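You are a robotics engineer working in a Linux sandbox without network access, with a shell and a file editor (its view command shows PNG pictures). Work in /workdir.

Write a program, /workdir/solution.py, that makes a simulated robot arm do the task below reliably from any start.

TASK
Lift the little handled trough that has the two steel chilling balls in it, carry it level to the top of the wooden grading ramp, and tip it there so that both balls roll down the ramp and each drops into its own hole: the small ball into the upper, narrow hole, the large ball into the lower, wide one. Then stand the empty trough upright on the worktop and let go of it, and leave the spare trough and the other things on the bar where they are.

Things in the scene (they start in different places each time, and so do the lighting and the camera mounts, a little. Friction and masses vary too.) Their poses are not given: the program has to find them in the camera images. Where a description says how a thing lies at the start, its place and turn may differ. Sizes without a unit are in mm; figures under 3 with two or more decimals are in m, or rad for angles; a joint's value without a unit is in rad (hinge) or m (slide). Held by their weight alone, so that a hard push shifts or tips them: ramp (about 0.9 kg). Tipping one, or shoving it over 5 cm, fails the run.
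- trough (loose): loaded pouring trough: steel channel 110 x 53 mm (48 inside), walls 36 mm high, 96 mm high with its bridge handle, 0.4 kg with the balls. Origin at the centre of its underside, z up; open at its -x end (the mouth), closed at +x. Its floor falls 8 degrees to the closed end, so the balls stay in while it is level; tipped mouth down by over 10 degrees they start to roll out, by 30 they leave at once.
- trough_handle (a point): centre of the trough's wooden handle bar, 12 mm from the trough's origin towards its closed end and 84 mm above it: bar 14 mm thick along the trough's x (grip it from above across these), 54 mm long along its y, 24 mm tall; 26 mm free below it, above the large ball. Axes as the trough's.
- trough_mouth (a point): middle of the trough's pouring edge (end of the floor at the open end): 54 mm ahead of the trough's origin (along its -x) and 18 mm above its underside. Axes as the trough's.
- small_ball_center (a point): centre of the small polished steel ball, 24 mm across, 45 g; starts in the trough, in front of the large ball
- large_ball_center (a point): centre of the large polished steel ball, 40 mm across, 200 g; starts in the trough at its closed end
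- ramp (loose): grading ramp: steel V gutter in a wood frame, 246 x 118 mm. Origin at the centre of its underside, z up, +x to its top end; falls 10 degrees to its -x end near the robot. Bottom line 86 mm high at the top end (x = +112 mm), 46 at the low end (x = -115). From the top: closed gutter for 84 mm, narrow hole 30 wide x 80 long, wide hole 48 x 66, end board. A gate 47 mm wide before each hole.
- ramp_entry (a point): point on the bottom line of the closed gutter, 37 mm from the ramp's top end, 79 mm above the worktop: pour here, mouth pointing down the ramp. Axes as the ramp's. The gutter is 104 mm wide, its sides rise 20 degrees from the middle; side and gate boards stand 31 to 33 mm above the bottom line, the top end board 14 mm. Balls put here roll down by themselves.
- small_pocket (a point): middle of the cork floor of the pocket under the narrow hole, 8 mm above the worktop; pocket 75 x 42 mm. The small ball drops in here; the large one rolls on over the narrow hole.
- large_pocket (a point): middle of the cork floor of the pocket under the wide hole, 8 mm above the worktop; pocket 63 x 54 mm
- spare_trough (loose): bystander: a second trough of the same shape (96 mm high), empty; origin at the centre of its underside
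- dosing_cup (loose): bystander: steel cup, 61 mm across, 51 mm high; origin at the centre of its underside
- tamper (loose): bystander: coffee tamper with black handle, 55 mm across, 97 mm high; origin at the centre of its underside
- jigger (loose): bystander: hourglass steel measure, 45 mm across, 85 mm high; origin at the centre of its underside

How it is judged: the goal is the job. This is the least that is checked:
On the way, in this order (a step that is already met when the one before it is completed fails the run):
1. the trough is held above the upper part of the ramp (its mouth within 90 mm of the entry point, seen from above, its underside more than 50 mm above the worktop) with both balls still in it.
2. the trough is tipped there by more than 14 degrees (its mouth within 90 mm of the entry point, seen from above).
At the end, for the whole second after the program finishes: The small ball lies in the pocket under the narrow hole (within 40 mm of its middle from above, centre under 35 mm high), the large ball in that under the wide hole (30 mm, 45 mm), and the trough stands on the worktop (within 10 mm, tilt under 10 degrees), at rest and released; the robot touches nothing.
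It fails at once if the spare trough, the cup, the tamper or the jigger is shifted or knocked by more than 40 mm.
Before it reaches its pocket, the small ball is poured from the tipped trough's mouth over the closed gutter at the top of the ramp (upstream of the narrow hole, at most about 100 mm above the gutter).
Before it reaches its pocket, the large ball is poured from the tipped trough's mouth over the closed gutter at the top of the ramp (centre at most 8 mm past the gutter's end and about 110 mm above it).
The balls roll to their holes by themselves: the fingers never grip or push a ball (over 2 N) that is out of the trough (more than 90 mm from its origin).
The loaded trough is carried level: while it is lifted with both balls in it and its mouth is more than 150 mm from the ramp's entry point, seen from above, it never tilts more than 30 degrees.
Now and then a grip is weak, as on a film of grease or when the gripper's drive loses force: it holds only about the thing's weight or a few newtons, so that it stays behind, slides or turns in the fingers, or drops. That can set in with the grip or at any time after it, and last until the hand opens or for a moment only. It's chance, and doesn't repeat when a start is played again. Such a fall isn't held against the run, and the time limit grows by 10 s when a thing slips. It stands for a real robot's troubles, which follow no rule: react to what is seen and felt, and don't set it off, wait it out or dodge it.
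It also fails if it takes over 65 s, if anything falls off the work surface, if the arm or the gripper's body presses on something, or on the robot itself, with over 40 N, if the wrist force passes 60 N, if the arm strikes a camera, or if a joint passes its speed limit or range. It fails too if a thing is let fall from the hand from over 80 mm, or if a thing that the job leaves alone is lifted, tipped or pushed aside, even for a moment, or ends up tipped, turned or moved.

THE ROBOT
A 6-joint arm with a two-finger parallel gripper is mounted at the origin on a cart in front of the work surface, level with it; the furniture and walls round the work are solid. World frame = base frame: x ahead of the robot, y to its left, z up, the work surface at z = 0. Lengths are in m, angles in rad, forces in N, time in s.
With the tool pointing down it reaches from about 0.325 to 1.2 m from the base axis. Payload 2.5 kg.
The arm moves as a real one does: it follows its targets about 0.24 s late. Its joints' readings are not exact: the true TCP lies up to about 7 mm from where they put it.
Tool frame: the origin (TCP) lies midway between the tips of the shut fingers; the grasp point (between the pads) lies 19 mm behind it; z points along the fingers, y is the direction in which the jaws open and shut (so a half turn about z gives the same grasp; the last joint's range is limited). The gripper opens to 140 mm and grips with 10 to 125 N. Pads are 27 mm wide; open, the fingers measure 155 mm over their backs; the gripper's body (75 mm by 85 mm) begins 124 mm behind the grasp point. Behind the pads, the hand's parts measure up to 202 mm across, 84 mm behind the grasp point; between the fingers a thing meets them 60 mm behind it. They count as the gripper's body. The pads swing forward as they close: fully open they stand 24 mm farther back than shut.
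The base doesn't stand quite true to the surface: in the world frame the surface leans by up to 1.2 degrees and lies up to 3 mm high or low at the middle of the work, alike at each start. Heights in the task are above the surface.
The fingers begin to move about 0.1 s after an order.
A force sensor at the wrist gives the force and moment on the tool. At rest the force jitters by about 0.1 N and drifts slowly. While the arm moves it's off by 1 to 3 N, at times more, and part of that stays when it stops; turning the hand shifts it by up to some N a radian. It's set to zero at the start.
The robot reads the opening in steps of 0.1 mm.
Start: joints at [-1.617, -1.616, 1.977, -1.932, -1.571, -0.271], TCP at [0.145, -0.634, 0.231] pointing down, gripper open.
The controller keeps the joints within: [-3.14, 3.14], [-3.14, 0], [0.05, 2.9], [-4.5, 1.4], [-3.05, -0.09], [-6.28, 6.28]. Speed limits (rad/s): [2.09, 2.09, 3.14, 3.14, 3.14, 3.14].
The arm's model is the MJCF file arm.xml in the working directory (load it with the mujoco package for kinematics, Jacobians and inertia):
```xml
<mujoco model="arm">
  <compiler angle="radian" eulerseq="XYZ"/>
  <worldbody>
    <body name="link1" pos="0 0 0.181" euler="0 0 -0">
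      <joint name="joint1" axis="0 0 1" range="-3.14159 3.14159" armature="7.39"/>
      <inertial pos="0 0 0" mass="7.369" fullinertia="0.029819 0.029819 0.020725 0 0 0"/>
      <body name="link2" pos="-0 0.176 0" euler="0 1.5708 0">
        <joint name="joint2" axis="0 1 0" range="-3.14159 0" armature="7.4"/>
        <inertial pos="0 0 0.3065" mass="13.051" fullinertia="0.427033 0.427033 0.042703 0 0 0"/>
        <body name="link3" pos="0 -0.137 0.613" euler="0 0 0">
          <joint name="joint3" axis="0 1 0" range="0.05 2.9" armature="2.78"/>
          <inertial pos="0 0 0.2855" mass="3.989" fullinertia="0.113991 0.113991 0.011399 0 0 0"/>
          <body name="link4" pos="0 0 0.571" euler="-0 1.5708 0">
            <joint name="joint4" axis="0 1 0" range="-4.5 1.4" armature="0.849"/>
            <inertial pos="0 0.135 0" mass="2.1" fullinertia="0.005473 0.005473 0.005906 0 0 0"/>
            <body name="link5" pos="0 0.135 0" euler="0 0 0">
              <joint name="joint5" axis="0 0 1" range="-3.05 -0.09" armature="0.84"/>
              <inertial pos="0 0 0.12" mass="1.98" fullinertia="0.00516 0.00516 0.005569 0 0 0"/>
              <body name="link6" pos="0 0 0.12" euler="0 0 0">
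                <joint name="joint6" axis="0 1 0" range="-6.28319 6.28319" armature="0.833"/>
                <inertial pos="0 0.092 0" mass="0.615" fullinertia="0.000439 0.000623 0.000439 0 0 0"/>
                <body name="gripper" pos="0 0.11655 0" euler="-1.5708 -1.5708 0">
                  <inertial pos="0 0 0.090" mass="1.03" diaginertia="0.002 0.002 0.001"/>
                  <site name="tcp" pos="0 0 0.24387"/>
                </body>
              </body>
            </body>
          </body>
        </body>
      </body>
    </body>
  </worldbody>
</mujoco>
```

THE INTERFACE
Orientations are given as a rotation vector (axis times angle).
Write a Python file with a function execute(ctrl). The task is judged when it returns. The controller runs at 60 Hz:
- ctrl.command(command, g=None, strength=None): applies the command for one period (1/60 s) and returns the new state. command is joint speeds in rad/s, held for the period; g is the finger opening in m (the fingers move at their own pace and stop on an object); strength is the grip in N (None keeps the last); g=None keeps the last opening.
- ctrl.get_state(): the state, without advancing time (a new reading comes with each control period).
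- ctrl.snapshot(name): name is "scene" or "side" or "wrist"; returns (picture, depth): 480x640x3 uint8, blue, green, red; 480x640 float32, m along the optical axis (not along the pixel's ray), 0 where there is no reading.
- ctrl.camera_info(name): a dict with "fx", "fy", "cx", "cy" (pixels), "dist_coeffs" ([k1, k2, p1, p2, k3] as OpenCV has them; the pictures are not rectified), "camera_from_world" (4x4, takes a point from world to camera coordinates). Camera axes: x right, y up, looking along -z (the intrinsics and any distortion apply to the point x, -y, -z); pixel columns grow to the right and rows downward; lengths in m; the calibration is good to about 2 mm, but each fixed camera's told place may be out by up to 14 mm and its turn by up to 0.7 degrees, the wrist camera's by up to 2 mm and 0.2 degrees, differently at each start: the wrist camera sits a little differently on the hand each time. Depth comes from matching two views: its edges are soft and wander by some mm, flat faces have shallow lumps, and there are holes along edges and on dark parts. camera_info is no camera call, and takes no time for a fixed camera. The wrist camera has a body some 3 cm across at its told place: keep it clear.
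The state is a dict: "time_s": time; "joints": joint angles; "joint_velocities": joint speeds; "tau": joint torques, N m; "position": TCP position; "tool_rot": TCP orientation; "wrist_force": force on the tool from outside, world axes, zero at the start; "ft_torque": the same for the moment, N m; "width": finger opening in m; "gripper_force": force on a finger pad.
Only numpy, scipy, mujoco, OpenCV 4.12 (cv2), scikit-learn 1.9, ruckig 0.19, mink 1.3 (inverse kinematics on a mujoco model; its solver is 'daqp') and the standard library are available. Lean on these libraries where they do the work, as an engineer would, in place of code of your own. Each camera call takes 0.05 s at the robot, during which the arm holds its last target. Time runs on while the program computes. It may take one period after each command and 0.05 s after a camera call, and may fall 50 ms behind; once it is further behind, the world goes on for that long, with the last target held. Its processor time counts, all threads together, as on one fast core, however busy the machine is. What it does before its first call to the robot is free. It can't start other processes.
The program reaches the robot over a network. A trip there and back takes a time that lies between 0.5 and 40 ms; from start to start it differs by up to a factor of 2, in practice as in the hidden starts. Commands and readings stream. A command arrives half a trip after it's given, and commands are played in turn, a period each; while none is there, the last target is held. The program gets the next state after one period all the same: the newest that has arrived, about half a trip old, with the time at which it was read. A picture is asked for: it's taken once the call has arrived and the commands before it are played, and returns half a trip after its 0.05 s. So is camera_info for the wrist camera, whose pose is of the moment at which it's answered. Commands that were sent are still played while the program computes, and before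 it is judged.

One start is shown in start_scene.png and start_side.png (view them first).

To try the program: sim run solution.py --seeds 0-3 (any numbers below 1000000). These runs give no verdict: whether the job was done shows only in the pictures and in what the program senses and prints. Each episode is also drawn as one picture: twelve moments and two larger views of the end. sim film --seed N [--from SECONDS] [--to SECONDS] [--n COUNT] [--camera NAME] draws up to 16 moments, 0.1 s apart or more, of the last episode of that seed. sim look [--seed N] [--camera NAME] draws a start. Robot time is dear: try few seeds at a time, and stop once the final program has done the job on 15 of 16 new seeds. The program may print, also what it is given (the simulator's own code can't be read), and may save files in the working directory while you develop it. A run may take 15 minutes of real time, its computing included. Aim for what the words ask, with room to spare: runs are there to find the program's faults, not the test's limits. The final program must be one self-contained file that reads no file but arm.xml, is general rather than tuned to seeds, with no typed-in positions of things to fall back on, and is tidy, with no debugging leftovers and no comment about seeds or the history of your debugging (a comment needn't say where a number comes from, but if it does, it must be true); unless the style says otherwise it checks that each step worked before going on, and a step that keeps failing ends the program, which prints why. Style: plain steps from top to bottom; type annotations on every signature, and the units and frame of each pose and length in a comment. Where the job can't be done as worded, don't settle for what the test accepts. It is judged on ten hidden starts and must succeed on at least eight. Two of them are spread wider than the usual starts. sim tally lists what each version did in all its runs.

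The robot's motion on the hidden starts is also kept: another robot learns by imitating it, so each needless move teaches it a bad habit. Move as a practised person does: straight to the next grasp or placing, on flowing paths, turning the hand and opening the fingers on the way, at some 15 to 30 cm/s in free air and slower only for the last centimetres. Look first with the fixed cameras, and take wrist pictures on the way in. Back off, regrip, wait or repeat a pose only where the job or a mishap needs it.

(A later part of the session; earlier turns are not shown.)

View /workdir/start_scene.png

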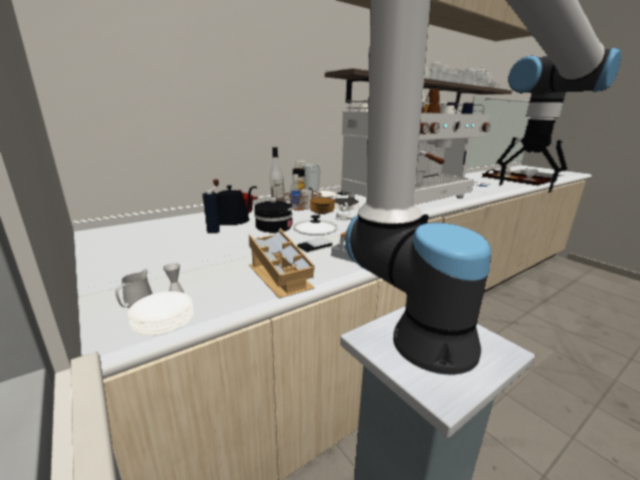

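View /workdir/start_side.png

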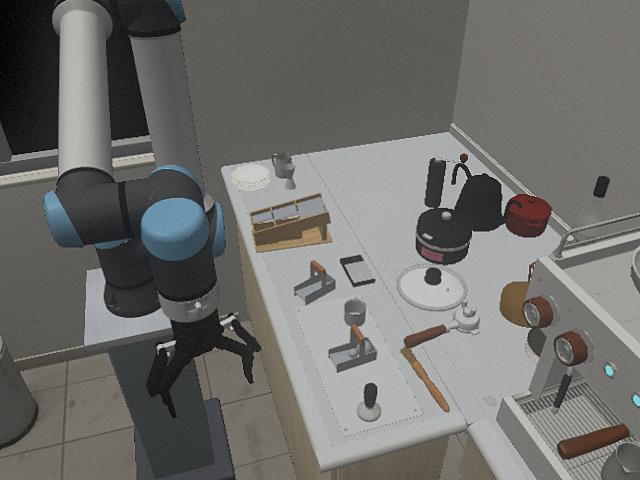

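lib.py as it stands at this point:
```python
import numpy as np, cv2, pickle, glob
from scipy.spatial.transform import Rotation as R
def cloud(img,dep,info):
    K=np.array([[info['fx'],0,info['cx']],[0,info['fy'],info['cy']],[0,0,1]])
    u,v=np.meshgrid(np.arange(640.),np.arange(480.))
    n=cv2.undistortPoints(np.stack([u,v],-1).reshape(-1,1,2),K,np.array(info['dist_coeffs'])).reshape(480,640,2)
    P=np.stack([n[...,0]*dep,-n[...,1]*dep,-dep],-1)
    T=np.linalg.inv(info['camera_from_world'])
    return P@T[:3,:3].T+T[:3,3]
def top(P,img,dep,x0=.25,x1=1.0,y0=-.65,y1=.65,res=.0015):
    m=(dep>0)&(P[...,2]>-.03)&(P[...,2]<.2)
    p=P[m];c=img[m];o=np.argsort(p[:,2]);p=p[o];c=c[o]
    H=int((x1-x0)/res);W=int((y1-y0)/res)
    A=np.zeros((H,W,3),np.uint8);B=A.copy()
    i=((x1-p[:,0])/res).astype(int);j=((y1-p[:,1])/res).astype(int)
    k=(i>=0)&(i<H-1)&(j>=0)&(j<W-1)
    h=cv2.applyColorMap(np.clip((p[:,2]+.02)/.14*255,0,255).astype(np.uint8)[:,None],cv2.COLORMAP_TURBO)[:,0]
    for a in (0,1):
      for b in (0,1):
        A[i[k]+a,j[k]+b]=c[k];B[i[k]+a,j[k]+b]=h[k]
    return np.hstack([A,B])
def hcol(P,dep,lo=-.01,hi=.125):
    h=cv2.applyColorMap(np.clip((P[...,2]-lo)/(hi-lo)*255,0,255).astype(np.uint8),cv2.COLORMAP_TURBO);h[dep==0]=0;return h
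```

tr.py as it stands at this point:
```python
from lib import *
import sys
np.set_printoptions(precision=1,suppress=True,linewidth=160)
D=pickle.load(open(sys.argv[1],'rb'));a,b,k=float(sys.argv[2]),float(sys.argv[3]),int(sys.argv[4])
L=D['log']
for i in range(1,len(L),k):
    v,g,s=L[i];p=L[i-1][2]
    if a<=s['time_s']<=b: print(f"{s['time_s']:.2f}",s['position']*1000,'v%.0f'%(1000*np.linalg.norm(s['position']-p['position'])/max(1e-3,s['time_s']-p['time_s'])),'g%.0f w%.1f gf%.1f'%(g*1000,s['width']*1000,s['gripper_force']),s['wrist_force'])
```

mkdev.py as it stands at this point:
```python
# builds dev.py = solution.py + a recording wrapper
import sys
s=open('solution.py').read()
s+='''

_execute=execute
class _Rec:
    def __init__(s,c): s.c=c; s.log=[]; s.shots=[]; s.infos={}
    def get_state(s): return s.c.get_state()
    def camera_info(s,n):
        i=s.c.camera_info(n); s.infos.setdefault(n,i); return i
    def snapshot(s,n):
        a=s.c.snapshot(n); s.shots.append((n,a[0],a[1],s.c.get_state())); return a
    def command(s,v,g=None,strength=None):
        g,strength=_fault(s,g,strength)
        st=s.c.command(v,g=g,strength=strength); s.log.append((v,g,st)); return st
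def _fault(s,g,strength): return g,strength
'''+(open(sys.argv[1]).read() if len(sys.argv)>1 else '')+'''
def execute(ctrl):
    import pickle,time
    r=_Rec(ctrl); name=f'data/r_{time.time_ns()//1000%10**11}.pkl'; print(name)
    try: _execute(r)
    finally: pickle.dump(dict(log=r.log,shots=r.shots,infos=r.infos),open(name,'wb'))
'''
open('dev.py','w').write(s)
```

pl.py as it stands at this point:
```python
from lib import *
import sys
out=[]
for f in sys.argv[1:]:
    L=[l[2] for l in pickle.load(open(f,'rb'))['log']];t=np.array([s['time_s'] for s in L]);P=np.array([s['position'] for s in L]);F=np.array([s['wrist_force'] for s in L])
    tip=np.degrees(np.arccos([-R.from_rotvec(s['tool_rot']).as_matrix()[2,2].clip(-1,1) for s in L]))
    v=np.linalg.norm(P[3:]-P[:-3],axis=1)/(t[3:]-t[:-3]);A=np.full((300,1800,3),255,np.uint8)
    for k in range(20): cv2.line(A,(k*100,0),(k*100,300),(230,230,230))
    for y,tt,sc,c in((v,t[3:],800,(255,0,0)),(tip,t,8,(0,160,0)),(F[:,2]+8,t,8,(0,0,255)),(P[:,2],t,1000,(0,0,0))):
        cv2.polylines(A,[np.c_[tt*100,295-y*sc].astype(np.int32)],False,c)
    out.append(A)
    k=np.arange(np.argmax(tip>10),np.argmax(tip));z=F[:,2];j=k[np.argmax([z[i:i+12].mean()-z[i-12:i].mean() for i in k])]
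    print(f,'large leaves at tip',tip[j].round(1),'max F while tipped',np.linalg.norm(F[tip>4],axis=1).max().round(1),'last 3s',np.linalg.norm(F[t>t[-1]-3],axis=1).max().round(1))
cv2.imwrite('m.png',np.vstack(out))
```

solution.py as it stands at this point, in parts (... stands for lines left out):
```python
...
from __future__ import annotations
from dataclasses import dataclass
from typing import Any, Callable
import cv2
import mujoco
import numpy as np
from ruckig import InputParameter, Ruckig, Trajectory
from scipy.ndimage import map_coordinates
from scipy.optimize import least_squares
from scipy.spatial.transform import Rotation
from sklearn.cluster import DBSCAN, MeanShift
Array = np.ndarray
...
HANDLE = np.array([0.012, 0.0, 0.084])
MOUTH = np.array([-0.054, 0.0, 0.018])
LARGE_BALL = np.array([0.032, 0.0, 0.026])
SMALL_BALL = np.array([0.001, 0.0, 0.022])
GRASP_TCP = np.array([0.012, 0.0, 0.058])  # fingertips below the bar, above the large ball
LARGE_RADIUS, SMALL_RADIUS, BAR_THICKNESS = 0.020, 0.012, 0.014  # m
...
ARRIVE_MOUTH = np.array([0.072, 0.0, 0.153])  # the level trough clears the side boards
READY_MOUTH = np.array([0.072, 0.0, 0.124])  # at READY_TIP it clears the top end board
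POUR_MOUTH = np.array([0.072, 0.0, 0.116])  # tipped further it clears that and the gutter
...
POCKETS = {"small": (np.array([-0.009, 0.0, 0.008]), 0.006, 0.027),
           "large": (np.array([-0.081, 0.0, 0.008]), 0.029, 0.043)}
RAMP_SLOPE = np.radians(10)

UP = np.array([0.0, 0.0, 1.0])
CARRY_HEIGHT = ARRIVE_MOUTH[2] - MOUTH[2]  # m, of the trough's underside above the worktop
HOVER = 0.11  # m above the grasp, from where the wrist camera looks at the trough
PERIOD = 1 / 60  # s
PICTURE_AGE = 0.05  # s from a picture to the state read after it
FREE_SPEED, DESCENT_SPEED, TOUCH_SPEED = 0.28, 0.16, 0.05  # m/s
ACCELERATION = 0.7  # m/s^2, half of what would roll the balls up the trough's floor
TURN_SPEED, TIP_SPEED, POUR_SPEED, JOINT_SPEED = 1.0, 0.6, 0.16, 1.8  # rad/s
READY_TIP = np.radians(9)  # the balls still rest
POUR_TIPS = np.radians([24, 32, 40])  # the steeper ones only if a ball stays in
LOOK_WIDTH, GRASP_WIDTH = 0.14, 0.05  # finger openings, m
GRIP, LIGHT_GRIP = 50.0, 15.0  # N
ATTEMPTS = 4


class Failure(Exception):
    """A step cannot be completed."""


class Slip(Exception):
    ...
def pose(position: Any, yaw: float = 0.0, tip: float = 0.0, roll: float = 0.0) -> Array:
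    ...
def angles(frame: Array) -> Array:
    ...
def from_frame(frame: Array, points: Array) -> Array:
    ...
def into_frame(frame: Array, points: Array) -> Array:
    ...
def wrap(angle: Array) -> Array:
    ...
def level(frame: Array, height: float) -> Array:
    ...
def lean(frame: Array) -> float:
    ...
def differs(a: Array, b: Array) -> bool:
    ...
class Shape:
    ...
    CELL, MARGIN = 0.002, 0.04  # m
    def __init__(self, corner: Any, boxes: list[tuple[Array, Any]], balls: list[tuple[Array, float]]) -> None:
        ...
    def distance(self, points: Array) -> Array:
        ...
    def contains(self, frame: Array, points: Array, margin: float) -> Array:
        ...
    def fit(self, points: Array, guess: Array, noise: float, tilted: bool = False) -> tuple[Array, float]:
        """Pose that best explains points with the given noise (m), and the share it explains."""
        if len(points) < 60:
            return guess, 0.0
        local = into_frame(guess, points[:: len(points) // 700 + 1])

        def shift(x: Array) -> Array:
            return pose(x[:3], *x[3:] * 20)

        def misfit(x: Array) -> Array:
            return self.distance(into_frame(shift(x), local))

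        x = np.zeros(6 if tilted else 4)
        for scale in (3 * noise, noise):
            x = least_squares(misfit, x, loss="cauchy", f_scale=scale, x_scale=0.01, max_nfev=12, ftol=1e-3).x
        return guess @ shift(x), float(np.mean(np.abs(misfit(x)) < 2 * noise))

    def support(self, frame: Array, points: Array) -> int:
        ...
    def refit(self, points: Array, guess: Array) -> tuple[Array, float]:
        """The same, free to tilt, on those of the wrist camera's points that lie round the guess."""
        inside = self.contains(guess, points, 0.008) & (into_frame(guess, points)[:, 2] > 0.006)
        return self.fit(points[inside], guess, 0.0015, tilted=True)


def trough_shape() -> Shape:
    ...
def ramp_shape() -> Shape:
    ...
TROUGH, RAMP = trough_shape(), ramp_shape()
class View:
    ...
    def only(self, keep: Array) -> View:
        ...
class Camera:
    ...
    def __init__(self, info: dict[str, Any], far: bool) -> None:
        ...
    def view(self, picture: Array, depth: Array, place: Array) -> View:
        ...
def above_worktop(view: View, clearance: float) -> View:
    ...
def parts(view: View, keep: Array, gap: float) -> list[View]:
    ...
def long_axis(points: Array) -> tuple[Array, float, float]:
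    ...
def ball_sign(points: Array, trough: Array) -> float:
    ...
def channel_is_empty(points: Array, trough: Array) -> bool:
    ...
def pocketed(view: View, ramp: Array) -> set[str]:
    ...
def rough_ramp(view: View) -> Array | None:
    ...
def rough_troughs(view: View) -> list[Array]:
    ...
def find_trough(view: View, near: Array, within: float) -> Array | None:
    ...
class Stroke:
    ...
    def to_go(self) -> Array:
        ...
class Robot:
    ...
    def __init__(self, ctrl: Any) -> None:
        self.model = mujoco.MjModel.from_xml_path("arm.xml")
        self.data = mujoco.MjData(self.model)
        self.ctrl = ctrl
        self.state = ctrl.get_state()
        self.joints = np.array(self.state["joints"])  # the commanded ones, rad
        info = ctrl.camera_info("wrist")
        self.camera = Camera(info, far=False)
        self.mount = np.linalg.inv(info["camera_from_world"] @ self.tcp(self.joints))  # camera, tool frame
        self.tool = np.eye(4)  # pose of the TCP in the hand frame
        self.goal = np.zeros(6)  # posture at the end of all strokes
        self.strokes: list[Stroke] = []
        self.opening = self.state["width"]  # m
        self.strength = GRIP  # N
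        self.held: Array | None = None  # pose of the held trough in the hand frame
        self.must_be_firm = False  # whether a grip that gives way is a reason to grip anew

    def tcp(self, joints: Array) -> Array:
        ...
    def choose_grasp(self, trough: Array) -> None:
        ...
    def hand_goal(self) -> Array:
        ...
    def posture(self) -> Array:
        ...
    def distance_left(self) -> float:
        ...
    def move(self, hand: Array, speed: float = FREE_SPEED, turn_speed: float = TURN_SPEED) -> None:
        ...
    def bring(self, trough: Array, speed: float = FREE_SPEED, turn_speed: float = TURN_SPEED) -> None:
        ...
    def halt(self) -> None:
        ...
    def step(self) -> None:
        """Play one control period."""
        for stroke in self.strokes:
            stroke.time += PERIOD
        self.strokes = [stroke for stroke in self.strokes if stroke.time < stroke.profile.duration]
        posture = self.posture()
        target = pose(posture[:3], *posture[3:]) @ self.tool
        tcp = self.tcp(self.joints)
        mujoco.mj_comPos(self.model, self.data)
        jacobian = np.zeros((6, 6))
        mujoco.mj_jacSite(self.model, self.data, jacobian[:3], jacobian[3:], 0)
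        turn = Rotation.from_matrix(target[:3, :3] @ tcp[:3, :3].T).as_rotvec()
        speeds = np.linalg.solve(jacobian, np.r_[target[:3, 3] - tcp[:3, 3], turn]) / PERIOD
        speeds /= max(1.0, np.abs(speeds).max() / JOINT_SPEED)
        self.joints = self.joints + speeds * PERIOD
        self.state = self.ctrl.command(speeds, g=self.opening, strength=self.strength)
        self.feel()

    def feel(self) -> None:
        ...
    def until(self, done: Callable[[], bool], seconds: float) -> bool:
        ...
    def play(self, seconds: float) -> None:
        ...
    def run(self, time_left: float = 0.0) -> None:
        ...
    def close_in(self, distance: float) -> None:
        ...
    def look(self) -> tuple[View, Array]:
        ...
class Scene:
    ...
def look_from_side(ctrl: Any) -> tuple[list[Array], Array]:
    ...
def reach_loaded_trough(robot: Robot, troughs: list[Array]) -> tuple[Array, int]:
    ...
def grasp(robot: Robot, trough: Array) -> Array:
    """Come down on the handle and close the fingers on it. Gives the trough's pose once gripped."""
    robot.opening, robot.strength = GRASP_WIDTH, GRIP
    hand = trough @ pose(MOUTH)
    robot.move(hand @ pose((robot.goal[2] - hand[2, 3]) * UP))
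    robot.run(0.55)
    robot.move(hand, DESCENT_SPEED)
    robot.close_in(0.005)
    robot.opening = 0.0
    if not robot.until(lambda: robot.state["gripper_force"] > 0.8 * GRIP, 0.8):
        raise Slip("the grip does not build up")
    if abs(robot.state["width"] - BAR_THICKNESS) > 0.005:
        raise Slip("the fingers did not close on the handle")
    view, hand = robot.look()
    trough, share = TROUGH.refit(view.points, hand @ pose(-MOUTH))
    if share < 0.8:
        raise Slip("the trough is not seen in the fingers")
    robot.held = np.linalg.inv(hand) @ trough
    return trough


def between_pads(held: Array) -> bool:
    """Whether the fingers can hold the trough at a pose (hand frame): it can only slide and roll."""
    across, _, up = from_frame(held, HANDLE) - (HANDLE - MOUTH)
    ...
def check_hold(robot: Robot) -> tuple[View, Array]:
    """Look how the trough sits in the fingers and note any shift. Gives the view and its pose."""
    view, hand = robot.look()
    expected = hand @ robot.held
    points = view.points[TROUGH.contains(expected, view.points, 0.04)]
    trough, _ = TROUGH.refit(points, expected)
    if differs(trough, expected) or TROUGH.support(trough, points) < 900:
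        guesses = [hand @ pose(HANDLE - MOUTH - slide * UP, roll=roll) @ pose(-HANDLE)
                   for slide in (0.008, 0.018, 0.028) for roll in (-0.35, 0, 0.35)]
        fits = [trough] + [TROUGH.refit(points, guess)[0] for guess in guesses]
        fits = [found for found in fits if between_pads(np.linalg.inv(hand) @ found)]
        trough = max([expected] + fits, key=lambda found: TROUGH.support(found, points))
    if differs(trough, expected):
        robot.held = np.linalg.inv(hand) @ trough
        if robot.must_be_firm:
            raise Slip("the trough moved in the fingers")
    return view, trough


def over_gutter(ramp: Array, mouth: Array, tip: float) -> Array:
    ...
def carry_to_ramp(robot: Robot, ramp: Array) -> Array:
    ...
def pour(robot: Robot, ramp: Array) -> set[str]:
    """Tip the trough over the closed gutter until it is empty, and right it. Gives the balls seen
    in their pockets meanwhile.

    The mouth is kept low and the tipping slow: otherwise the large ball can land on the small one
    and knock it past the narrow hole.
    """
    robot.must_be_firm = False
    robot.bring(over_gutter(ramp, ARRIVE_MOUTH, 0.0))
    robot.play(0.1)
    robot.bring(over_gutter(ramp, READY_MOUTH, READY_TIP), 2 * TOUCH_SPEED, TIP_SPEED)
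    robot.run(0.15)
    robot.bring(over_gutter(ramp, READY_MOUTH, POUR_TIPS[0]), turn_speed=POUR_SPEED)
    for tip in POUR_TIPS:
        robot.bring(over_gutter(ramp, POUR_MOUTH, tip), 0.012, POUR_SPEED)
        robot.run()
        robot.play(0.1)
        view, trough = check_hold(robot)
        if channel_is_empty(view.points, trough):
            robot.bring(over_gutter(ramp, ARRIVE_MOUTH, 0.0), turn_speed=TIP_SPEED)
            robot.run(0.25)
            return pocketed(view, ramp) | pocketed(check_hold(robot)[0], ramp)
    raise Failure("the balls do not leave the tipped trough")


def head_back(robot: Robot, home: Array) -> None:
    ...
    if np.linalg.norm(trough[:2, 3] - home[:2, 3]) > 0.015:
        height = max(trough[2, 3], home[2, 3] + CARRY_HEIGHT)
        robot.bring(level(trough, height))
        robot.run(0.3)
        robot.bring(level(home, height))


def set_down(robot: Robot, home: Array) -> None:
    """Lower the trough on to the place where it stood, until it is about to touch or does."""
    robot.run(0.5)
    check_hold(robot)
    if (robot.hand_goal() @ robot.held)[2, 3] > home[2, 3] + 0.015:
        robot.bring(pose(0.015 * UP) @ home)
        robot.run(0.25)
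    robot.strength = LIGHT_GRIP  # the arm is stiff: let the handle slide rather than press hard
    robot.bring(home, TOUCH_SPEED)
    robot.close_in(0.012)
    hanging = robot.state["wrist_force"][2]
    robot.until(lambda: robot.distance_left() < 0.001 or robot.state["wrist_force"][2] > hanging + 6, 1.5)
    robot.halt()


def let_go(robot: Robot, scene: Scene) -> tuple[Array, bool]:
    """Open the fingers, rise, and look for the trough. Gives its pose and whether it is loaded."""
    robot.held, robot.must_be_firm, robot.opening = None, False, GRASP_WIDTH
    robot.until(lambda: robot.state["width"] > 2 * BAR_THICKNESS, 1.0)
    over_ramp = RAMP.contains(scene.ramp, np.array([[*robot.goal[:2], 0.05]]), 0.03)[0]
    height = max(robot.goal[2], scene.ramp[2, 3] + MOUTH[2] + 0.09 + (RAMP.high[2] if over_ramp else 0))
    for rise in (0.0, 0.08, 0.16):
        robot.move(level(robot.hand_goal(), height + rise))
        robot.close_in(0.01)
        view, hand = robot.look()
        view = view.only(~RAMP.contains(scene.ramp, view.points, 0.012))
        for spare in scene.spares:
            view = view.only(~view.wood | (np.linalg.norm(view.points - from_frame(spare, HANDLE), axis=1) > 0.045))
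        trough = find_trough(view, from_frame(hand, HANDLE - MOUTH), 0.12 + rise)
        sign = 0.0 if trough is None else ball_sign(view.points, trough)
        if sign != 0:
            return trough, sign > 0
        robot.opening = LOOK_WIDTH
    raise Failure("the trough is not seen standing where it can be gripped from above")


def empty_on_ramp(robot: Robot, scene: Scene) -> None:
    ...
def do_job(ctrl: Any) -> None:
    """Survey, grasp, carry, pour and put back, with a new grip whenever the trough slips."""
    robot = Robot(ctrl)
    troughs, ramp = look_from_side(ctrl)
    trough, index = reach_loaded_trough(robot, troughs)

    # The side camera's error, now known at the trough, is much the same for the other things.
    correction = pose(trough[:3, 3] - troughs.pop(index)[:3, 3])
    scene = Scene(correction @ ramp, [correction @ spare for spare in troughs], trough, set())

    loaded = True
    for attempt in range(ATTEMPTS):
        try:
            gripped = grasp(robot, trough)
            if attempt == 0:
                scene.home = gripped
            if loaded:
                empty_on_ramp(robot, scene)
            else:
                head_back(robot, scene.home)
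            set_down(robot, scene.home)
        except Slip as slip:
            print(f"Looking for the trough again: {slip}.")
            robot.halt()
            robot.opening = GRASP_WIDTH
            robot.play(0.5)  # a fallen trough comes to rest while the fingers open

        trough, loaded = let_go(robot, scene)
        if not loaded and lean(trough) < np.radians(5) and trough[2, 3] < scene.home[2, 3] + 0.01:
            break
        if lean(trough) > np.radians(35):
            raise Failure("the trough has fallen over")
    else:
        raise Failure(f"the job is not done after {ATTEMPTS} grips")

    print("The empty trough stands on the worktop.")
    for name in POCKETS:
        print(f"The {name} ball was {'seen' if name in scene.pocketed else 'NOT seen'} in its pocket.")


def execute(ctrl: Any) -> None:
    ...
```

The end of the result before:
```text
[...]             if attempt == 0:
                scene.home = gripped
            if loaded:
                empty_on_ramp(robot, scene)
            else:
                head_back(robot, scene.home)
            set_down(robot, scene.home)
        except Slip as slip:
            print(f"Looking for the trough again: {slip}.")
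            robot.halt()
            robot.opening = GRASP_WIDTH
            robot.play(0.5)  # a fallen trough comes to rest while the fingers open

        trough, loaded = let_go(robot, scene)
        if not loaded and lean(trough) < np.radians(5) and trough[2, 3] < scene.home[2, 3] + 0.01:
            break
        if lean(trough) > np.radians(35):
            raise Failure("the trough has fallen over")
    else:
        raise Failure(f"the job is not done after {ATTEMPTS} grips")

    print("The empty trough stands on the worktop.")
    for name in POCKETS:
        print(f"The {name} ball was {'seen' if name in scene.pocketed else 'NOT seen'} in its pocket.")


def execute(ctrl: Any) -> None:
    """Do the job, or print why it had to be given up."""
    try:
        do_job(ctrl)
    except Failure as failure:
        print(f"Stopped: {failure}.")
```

```bash
cd /workdir; python - <<'E'
from lib import *
L=[l[2] for l in pickle.load(open('data/r_26296217544.pkl','rb'))['log']]
for s in L:
    if s['position'][2]>.07 and .011<s['width']<.0135 and s['gripper_force']<47: print(round(s['time_s'],2),s['position'].round(3),s['width'],round(s['gripper_force'],1),s['wrist_force'].round(1))
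E
```

```text
12.07 [ 0.508 -0.053  0.078] 0.012744 40.8 [-0.2 -0.3 -2.7]
12.08 [ 0.508 -0.053  0.076] 0.012851999999999999 37.6 [-0.6  0.3 -2.5]
12.1 [ 0.508 -0.053  0.075] 0.01296 36.0 [-0.7  1.  -2.8]
12.12 [ 0.508 -0.053  0.073] 0.01296 35.2 [-0.5  1.3 -3.6]
12.13 [ 0.508 -0.053  0.072] 0.01296 34.8 [-0.7  0.7 -2.7]
12.15 [ 0.508 -0.053  0.071] 0.01296 34.6 [-0.8  0.9 -3. ]
```

```bash
cd /workdir; python tr.py data/r_26296217544.pkl 11.9 13 3; python tr.py data/r_27151387826.pkl 12.3 13.1 2
```

```text
11.93 [508.3 -52.5  94.4] v157 g0 w12.5 gf49.6 [-0.4  0.4 -1.8]
11.98 [508.1 -52.5  87.4] v135 g0 w12.5 gf49.5 [ 0.4 -0.2 -1.3]
12.03 [507.9 -52.5  81.3] v115 g0 w12.5 gf49.5 [-0.3 -0.7 -1.5]
12.08 [507.8 -52.5  76.2] v95 g0 w12.9 gf37.6 [-0.6  0.3 -2.5]
12.13 [507.7 -52.5  71.9] v83 g0 w13.0 gf34.8 [-0.7  0.7 -2.7]
12.18 [507.6 -52.5  68.2] v71 g0 w13.0 gf34.5 [-0.4  0.  -2.4]
12.23 [507.6 -52.5  65. ] v61 g0 w13.0 gf34.4 [ 0.1 -0.9 -2.2]
12.28 [507.5 -52.5  62.4] v48 g0 w13.0 gf34.4 [ 0.4 -0.2 -1.8]
12.33 [507.5 -52.5  60.4] v37 g0 w13.0 gf34.4 [ 0.3  0.3 -1.9]
12.38 [507.5 -52.5  59. ] v26 g0 w13.0 gf34.4 [ 0.3  0.5 -1.9]
12.43 [507.5 -52.5  58. ] v16 g0 w13.0 gf34.4 [-0.3  0.1 -1.7]
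12.48 [507.5 -52.5  57.4] v11 g0 w13.0 gf34.4 [-0.6  0.2 -1.9]
12.53 [507.5 -52.5  57. ] v7 g50 w13.0 gf34.4 [-0.1 -0.3 -1.7]
12.58 [507.5 -52.6  56.8] v4 g50 w13.0 gf34.4 [-1.7 -1.3  2.4]
12.63 [507.6 -52.6  56.7] v4 g50 w18.9 gf0.0 [ 0.1 -0.2 -0.3]
12.68 [507.6 -52.6  56.6] v2 g50 w31.2 gf0.0 [-0.1 -0.2  0. ]
12.73 [507.6 -52.6  56.5] v1 g50 w43.6 gf0.0 [-0.  -0.4 -0.1]
12.78 [507.6 -52.6  56.5] v0 g50 w49.8 gf0.0 [-0.  -0.3 -0. ]
12.83 [507.6 -52.6  56.4] v1 g50 w50.0 gf0.0 [-0.2 -0.4 -0.3]
12.88 [507.6 -52.6  56.6] v5 g50 w50.0 gf0.0 [ 0.  -0.3 -0.3]
12.93 [507.6 -52.6  57.2] v16 g50 w50.0 gf0.0 [-0.  -0.7 -0.2]
12.98 [507.5 -52.5  58.5] v33 g50 w50.0 gf0.0 [-0.3 -0.1 -0.2]
12.30 [ 502.2 -111.1   82.9] v122 g0 w12.5 gf49.7 [ 0.4  0.5 -1.2]
12.33 [ 502.1 -111.1   79.2] v110 g0 w12.5 gf49.7 [ 0.2  0.7 -2.2]
12.37 [ 502.  -111.2   75.9] v95 g0 w12.5 gf49.7 [ 0.5  0.9 -2.2]
12.40 [ 502.  -111.2   72.9] v88 g0 w12.5 gf49.7 [ 0.4  0.8 -1.2]
12.43 [ 501.9 -111.1   70.2] v79 g0 w12.5 gf49.7 [-0.2  1.5 -1.8]
12.47 [ 501.9 -111.1   67.8] v71 g0 w12.5 gf49.7 [ 1.   1.3 -1.3]
12.50 [ 501.9 -111.1   65.6] v64 g0 w12.5 gf49.7 [ 1.4  0.7 -1.4]
12.53 [ 501.8 -111.1   63.6] v57 g0 w12.5 gf49.7 [ 0.8  0.3 -1.9]
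12.57 [ 501.8 -111.1   61.9] v47 g0 w12.5 gf49.7 [ 0.9  0.8 -2.5]
12.60 [ 501.8 -111.1   60.6] v41 g0 w12.5 gf49.7 [ 0.5  1.2 -2.4]
12.63 [ 501.7 -111.1   59.4] v32 g0 w12.5 gf49.7 [ 0.2  0.6 -2. ]
12.67 [ 501.7 -111.1   58.5] v25 g0 w12.5 gf49.7 [ 0.6  0.5 -1.7]
12.70 [ 501.7 -111.1   57.8] v19 g0 w12.5 gf49.7 [ 0.7  0.6 -1.8]
12.73 [ 501.7 -111.1   57.3] v15 g0 w12.5 gf49.7 [ 0.4  0.9 -1.8]
12.77 [ 501.7 -111.1   56.9] v11 g0 w12.5 gf49.7 [ 0.7  0.9 -1.9]
12.80 [ 501.7 -111.1   56.6] v8 g50 w12.5 gf49.7 [ 0.6  1.  -1.3]
12.83 [ 501.8 -111.2   56.5] v5 g50 w12.5 gf51.0 [-5.3  1.9 10.1]
12.87 [ 501.8 -111.2   56.5] v2 g50 w12.5 gf51.5 [-7.6  3.1 14.9]
12.90 [ 501.9 -111.3   56.4] v3 g50 w14.9 gf0.0 [ 0.3  1.2 -0.4]
12.93 [ 501.9 -111.2   56.3] v5 g50 w22.5 gf0.0 [0.6 0.8 0.5]
12.97 [ 501.9 -111.2   56.1] v4 g50 w30.8 gf0.0 [0.4 0.8 0.4]
13.00 [ 501.9 -111.2   56.1] v2 g50 w39.1 gf0.0 [0.6 0.8 0.3]
13.03 [ 501.9 -111.2   56. ] v1 g50 w47.4 gf0.0 [0.3 0.5 0.6]
13.07 [ 501.9 -111.2   56. ] v1 g50 w49.8 gf0.0 [0.4 0.5 0.4]
13.10 [ 501.9 -111.2   56. ] v1 g50 w50.0 gf0.0 [0.5 0.6 0.2]
```

```bash
cd /workdir; python - <<'E'
s=open('solution.py').read()
def rep(a,b):
    global s
    assert s.count(a)==1,a
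    s=s.replace(a,b)
rep("GRIP, LIGHT_GRIP = 50.0, 15.0","GRIP = 50.0")
rep("        self.strength = GRIP  # N\n","")
rep("strength=self.strength","strength=GRIP")
rep("robot.opening, robot.strength = GRASP_WIDTH, GRIP","robot.opening = GRASP_WIDTH")
rep("FREE_SPEED, DESCENT_SPEED, TOUCH_SPEED = 0.28, 0.16, 0.05  # m/s","FREE_SPEED, DESCENT_SPEED, NEAR_SPEED, CREEP_SPEED = 0.28, 0.16, 0.08, 0.012  # m/s")
rep("2 * TOUCH_SPEED, TIP_SPEED","NEAR_SPEED, TIP_SPEED")
rep("tip), 0.012, POUR_SPEED","tip), CREEP_SPEED, POUR_SPEED")
rep('''    if differs(trough, expected):
        robot.held = np.linalg.inv(hand) @ trough
        if robot.must_be_firm:
            raise Slip("the trough moved in the fingers")
''','''    held = np.linalg.inv(hand) @ trough
    if differs(held, robot.held):
        robot.held = held
        if robot.must_be_firm:
            raise Slip("the trough moved in the fingers")
    robot.held[2, 3] = held[2, 3]  # even a slight sag matters when setting it down
''')
a=s.index('def set_down(');b=s.index('def let_go(')
s=s[:a]+'''def set_down(robot: Robot, home: Array) -> None:
    """Lower the trough on to the place where it stood, until it is about to touch or does. The arm
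    is very stiff, so it aims a millimetre short."""
    robot.run(0.5)
    safe = pose(0.04 * UP) @ home  # high enough however far the trough has slid in the fingers
    if (robot.hand_goal() @ robot.held)[2, 3] > safe[2, 3]:
        robot.bring(safe)
        robot.run(0.25)
    check_hold(robot)
    robot.bring(pose(0.001 * UP) @ home, NEAR_SPEED)
    robot.close_in(0.012)
    hanging = robot.state["wrist_force"][2]
    robot.until(lambda: robot.distance_left() < 0.001 or robot.state["wrist_force"][2] > hanging + 6, 1.5)
    robot.halt()


'''+s[b:]
rep('''"""The same, free to tilt, on those of the wrist camera's points that lie round the guess."""''','''"""A fit that is free to tilt, on those of the wrist camera's points that lie round the guess."""''')
rep('''        """Pose that best explains points with the given noise (m), and the share it explains."""''','''        """Pose that best explains points with the given noise (m), and the share it explains.
        It keeps the tilt of the guess unless it is free to be tilted."""''')
rep("return pose(x[:3], *x[3:] * 20)","return pose(x[:3], *x[3:] * 20)  # turns are counted in m of arc at a radius of 0.05 m")
open('solution.py','w').write(s)
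E
python -m pyflakes solution.py 2>/dev/null; awk 'length>120' solution.py
cat > f.txt <<'E'
_F=dict(t=None,done=False)
def _fault(s,g,strength):
    if not s.log or _F['done']: return g,strength
    st=s.log[-1][2]
    if _F['t'] is None and st['gripper_force']>30: _F['t']=st['time_s']
    if _F['t'] is None or st['time_s']<_F['t']+7.4: return g,strength
    _F['n']=_F.get('n',0)+1
    if _F['n']==1: print('INJECT',st['time_s'],st['position'])
    if _F['n']>2: _F['done']=True
    return 0.016,strength
E
python mkdev.py f.txt; cp dev.py dev_B.py; python mkdev.py; sim run dev_B.py --seeds 14 | tee o2.txt; sim run dev.py --seeds 16-17 | tee o.txt; python pl.py $(grep -ho 'data/r_.*pkl' o2.txt o.txt)
```

View /workdir/m.png

```text
seed 14: ran (16.15 s, 0.48 s of it while the program computed)
  peaks (forces smoothed over 0.04 s; joint_speed as a share of its limit): {'wrist_N': 17.64, 'joint_speed': 0.25}
  printed:
    data/r_27338896410.pkl
    INJECT 11.3333 [0.59904851 0.0220999  0.1914397 ]
    The empty trough stands on the worktop.
    The small ball was seen in its pocket.
    The large ball was seen in its pocket.
seed 14 drawn, picture: /workdir/pics/film_43_14.png
1 run
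seed 16: ran (21.77 s, 0.38 s of it while the program computed)
  peaks (forces smoothed over 0.04 s; joint_speed as a share of its limit): {'wrist_N': 20.61, 'joint_speed': 0.26}
  printed:
    data/r_27372305398.pkl
    Putting the trough back for a new grip: the grip lost its force.
    Putting the trough back for a new grip: the grip lost its force.
    The empty trough stands on the worktop.
    The small ball was seen in its pocket.
    The large ball was seen in its pocket.
seed 17: ran (16.05 s, 0.4 s of it while the program computed)
  peaks (forces smoothed over 0.04 s; joint_speed as a share of its limit): {'wrist_N': 13.71, 'joint_speed': 0.26}
  printed:
    data/r_27372471680.pkl
    The empty trough stands on the worktop.
    The small ball was seen in its pocket.
    The large ball was seen in its pocket.
seed 16 drawn, picture: /workdir/pics/film_45_16.png
seed 17 drawn, picture: /workdir/pics/film_45_17.png
2 run
data/r_27338896410.pkl large leaves at tip 18.4 max F while tipped 5.6 last 3s 4.4
data/r_27372305398.pkl large leaves at tip 18.9 max F while tipped 5.7 last 3s 4.9
data/r_27372471680.pkl large leaves at tip 18.2 max F while tipped 6.2 last 3s 4.4
```

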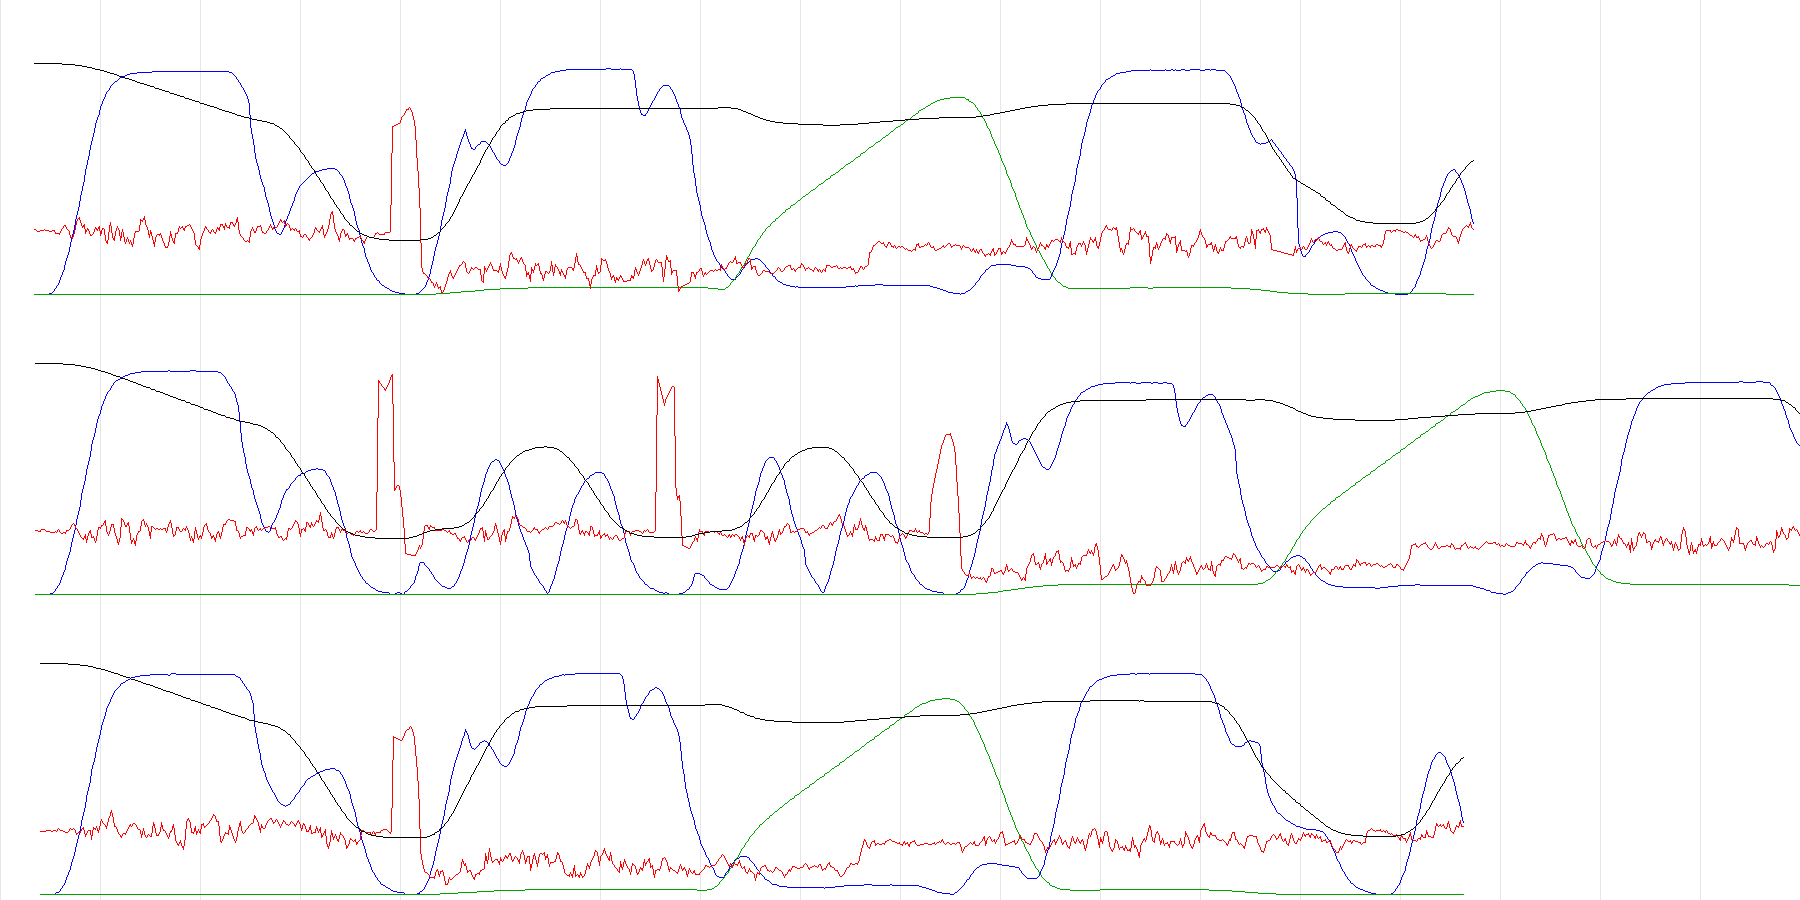

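```bash
cd /workdir; python tr.py data/r_27372305398.pkl 3.7 4.7 3;echo; python tr.py data/r_27372305398.pkl 6.5 7.4 3
```

```text
3.72 [ 439.3 -277.9   57.1] v8 g0 w27.6 gf0.0 [-0.  -0.   0.2]
3.77 [ 439.3 -278.    56.8] v5 g0 w15.1 gf0.0 [ 0.2 -0.1  0.1]
3.88 [ 439.3 -278.2   56.9] v1 g0 w12.5 gf49.4 [-8.3  5.  18.2]
3.92 [ 439.4 -278.3   56.9] v2 g0 w12.5 gf49.6 [-8.9  5.4 19.5]
3.98 [ 439.4 -278.2   56.7] v3 g0 w12.5 gf49.8 [-3.1 -0.1  5.7]
4.03 [ 439.3 -278.2   56.7] v2 g0 w12.5 gf49.5 [-2.2 -0.5  2.5]
4.08 [ 439.3 -278.    56.9] v9 g0 w13.0 gf35.5 [ 0.1 -0.5 -3. ]
4.17 [ 439.1 -277.8   59.6] v40 g50 w13.1 gf29.5 [ 0.  -0.7 -2.6]
4.22 [ 439.2 -277.8   61.6] v38 g50 w13.1 gf28.0 [-0.3 -0.4 -1.5]
4.28 [ 439.3 -278.    63.3] v32 g50 w22.9 gf0.0 [-0.2 -0.   0.7]
4.33 [ 439.4 -278.1   64.6] v21 g50 w35.3 gf0.0 [0.3 0.  0.4]
4.38 [ 439.4 -278.1   65.4] v14 g50 w47.6 gf0.0 [-0.3 -0.1  0.1]
4.42 [ 439.4 -278.1   66. ] v10 g50 w49.9 gf0.0 [-0.3  0.   0.2]
4.47 [ 439.3 -278.1   66.4] v8 g50 w50.0 gf0.0 [-0.1 -0.3 -0.1]
4.53 [ 439.3 -278.    66.9] v12 g50 w50.0 gf0.0 [ 0.  -0.3 -0.4]
4.58 [ 439.3 -278.    67.8] v23 g50 w50.0 gf0.0 [ 0.2 -0.3 -0.9]
4.62 [ 439.2 -277.9   69.6] v42 g50 w50.0 gf0.0 [-0.4 -0.9 -0.9]
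4.67 [ 439.2 -277.9   72.4] v65 g50 w50.0 gf0.0 [-0.7 -0.2 -1.4]

6.53 [ 439.4 -278.4   58. ] v7 g0 w23.4 gf0.0 [ 0.2 -0.2 -0.2]
6.58 [ 439.4 -278.5   57.8] v5 g0 w12.5 gf49.8 [-10.5   2.7  19.3]
6.67 [ 439.4 -278.7   57.9] v1 g0 w12.5 gf49.4 [-8.3  5.2 16.8]
6.72 [ 439.4 -278.7   57.9] v1 g0 w12.5 gf49.6 [-8.5  5.7 18. ]
6.78 [ 439.5 -278.7   57.9] v3 g0 w12.5 gf49.5 [-3.   0.4  4. ]
6.83 [ 439.4 -278.6   57.8] v3 g0 w12.9 gf37.2 [ 0.5 -0.4 -1.8]
6.92 [ 439.3 -278.3   59.3] v26 g50 w13.4 gf19.5 [ 0.1 -0.6 -1.5]
6.97 [ 439.3 -278.3   60.7] v27 g50 w13.4 gf18.8 [-0.3 -0.2 -1.3]
7.03 [ 439.4 -278.4   61.9] v23 g50 w23.3 gf0.0 [ 0.1  0.2 -0.1]
7.08 [ 439.4 -278.5   62.7] v15 g50 w35.7 gf0.0 [ 0.4  0.  -0. ]
7.12 [ 439.5 -278.5   63.3] v11 g50 w47.8 gf0.0 [ 0.   0.1 -0. ]
7.17 [ 439.4 -278.5   63.7] v6 g50 w49.9 gf0.0 [ 0.1  0.  -0.1]
7.22 [ 439.4 -278.5   64. ] v7 g50 w50.0 gf0.0 [ 0.1 -0.4 -0.5]
7.28 [ 439.4 -278.4   64.5] v11 g50 w50.0 gf0.0 [ 0.  -0.2 -0.8]
7.33 [ 439.3 -278.4   65.3] v22 g50 w50.0 gf0.0 [ 0.  -0.5 -0.5]
7.38 [ 439.3 -278.3   67.1] v40 g50 w50.0 gf0.0 [ 0.8 -0.6 -0.6]
```

```bash
cd /workdir; python - <<'E'
s=open('solution.py').read()
a='''        robot.run(0.25)
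    check_hold(robot)
    robot.bring(pose(0.001'''
assert a in s
s=s.replace(a,'''        robot.run(0.25)
    else:
        robot.close_in(0.003)  # the lift was broken off: let the arm run out before measuring
    check_hold(robot)
    robot.bring(pose(0.001''').replace("ATTEMPTS = 4","ATTEMPTS = 6")
open('solution.py','w').write(s)
E
sim run solution.py --seeds 100-107
```

```text
seed 100: ran (16.67 s, 0.39 s of it while the program computed)
  peaks (forces smoothed over 0.04 s; joint_speed as a share of its limit): {'wrist_N': 13.51, 'joint_speed': 0.25}
  printed:
    The empty trough stands on the worktop.
    The small ball was NOT seen in its pocket.
    The large ball was seen in its pocket.
seed 101: ran (16.51 s, 0.29 s of it while the program computed)
  peaks (forces smoothed over 0.04 s; joint_speed as a share of its limit): {'wrist_N': 14.37, 'joint_speed': 0.27}
  printed:
    The empty trough stands on the worktop.
    The small ball was seen in its pocket.
    The large ball was seen in its pocket.
seed 102: ran (17.08 s, 0.3 s of it while the program computed)
  peaks (forces smoothed over 0.04 s; joint_speed as a share of its limit): {'wrist_N': 11.18, 'joint_speed': 0.27}
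  printed:
    The empty trough stands on the worktop.
    The small ball was seen in its pocket.
    The large ball was seen in its pocket.
seed 103: ran (7.67 s, 0.35 s of it while the program computed)
  peaks (forces smoothed over 0.04 s; joint_speed as a share of its limit): {'wrist_N': 1.56, 'joint_speed': 0.22}
  printed:
    Stopped: no trough with the balls in it is seen.
seed 104: ran (16.29 s, 0.29 s of it while the program computed)
  peaks (forces smoothed over 0.04 s; joint_speed as a share of its limit): {'wrist_N': 6.05, 'joint_speed': 0.26}
  printed:
    The empty trough stands on the worktop.
    The small ball was seen in its pocket.
    The large ball was seen in its pocket.
seed 105: ran (16.94 s, 0.25 s of it while the program computed)
  peaks (forces smoothed over 0.04 s; joint_speed as a share of its limit): {'wrist_N': 16.21, 'joint_speed': 0.27}
  printed:
    The empty trough stands on the worktop.
    The small ball was seen in its pocket.
    The large ball was seen in its pocket.
seed 106: ran (15.65 s, 0.25 s of it while the program computed)
  peaks (forces smoothed over 0.04 s; joint_speed as a share of its limit): {'wrist_N': 8.69, 'joint_speed': 0.26}
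  printed:
    The empty trough stands on the worktop.
    The small ball was seen in its pocket.
    The large ball was seen in its pocket.
seed 107: ran (15.43 s, 0.28 s of it while the program computed)
  peaks (forces smoothed over 0.04 s; joint_speed as a share of its limit): {'wrist_N': 13.74, 'joint_speed': 0.26}
  printed:
    The empty trough stands on the worktop.
    The small ball was seen in its pocket.
    The large ball was seen in its pocket.
seed 100 drawn, picture: /workdir/pics/film_53_100.png
seed 101 drawn, picture: /workdir/pics/film_53_101.png
seed 102 drawn, picture: /workdir/pics/film_53_102.png
seed 103 drawn, picture: /workdir/pics/film_53_103.png
seed 104 drawn, picture: /workdir/pics/film_53_104.png
seed 105 drawn, picture: /workdir/pics/film_53_105.png
seed 106 drawn, picture: /workdir/pics/film_53_106.png
seed 107 drawn, picture: /workdir/pics/film_53_107.png
8 run
```

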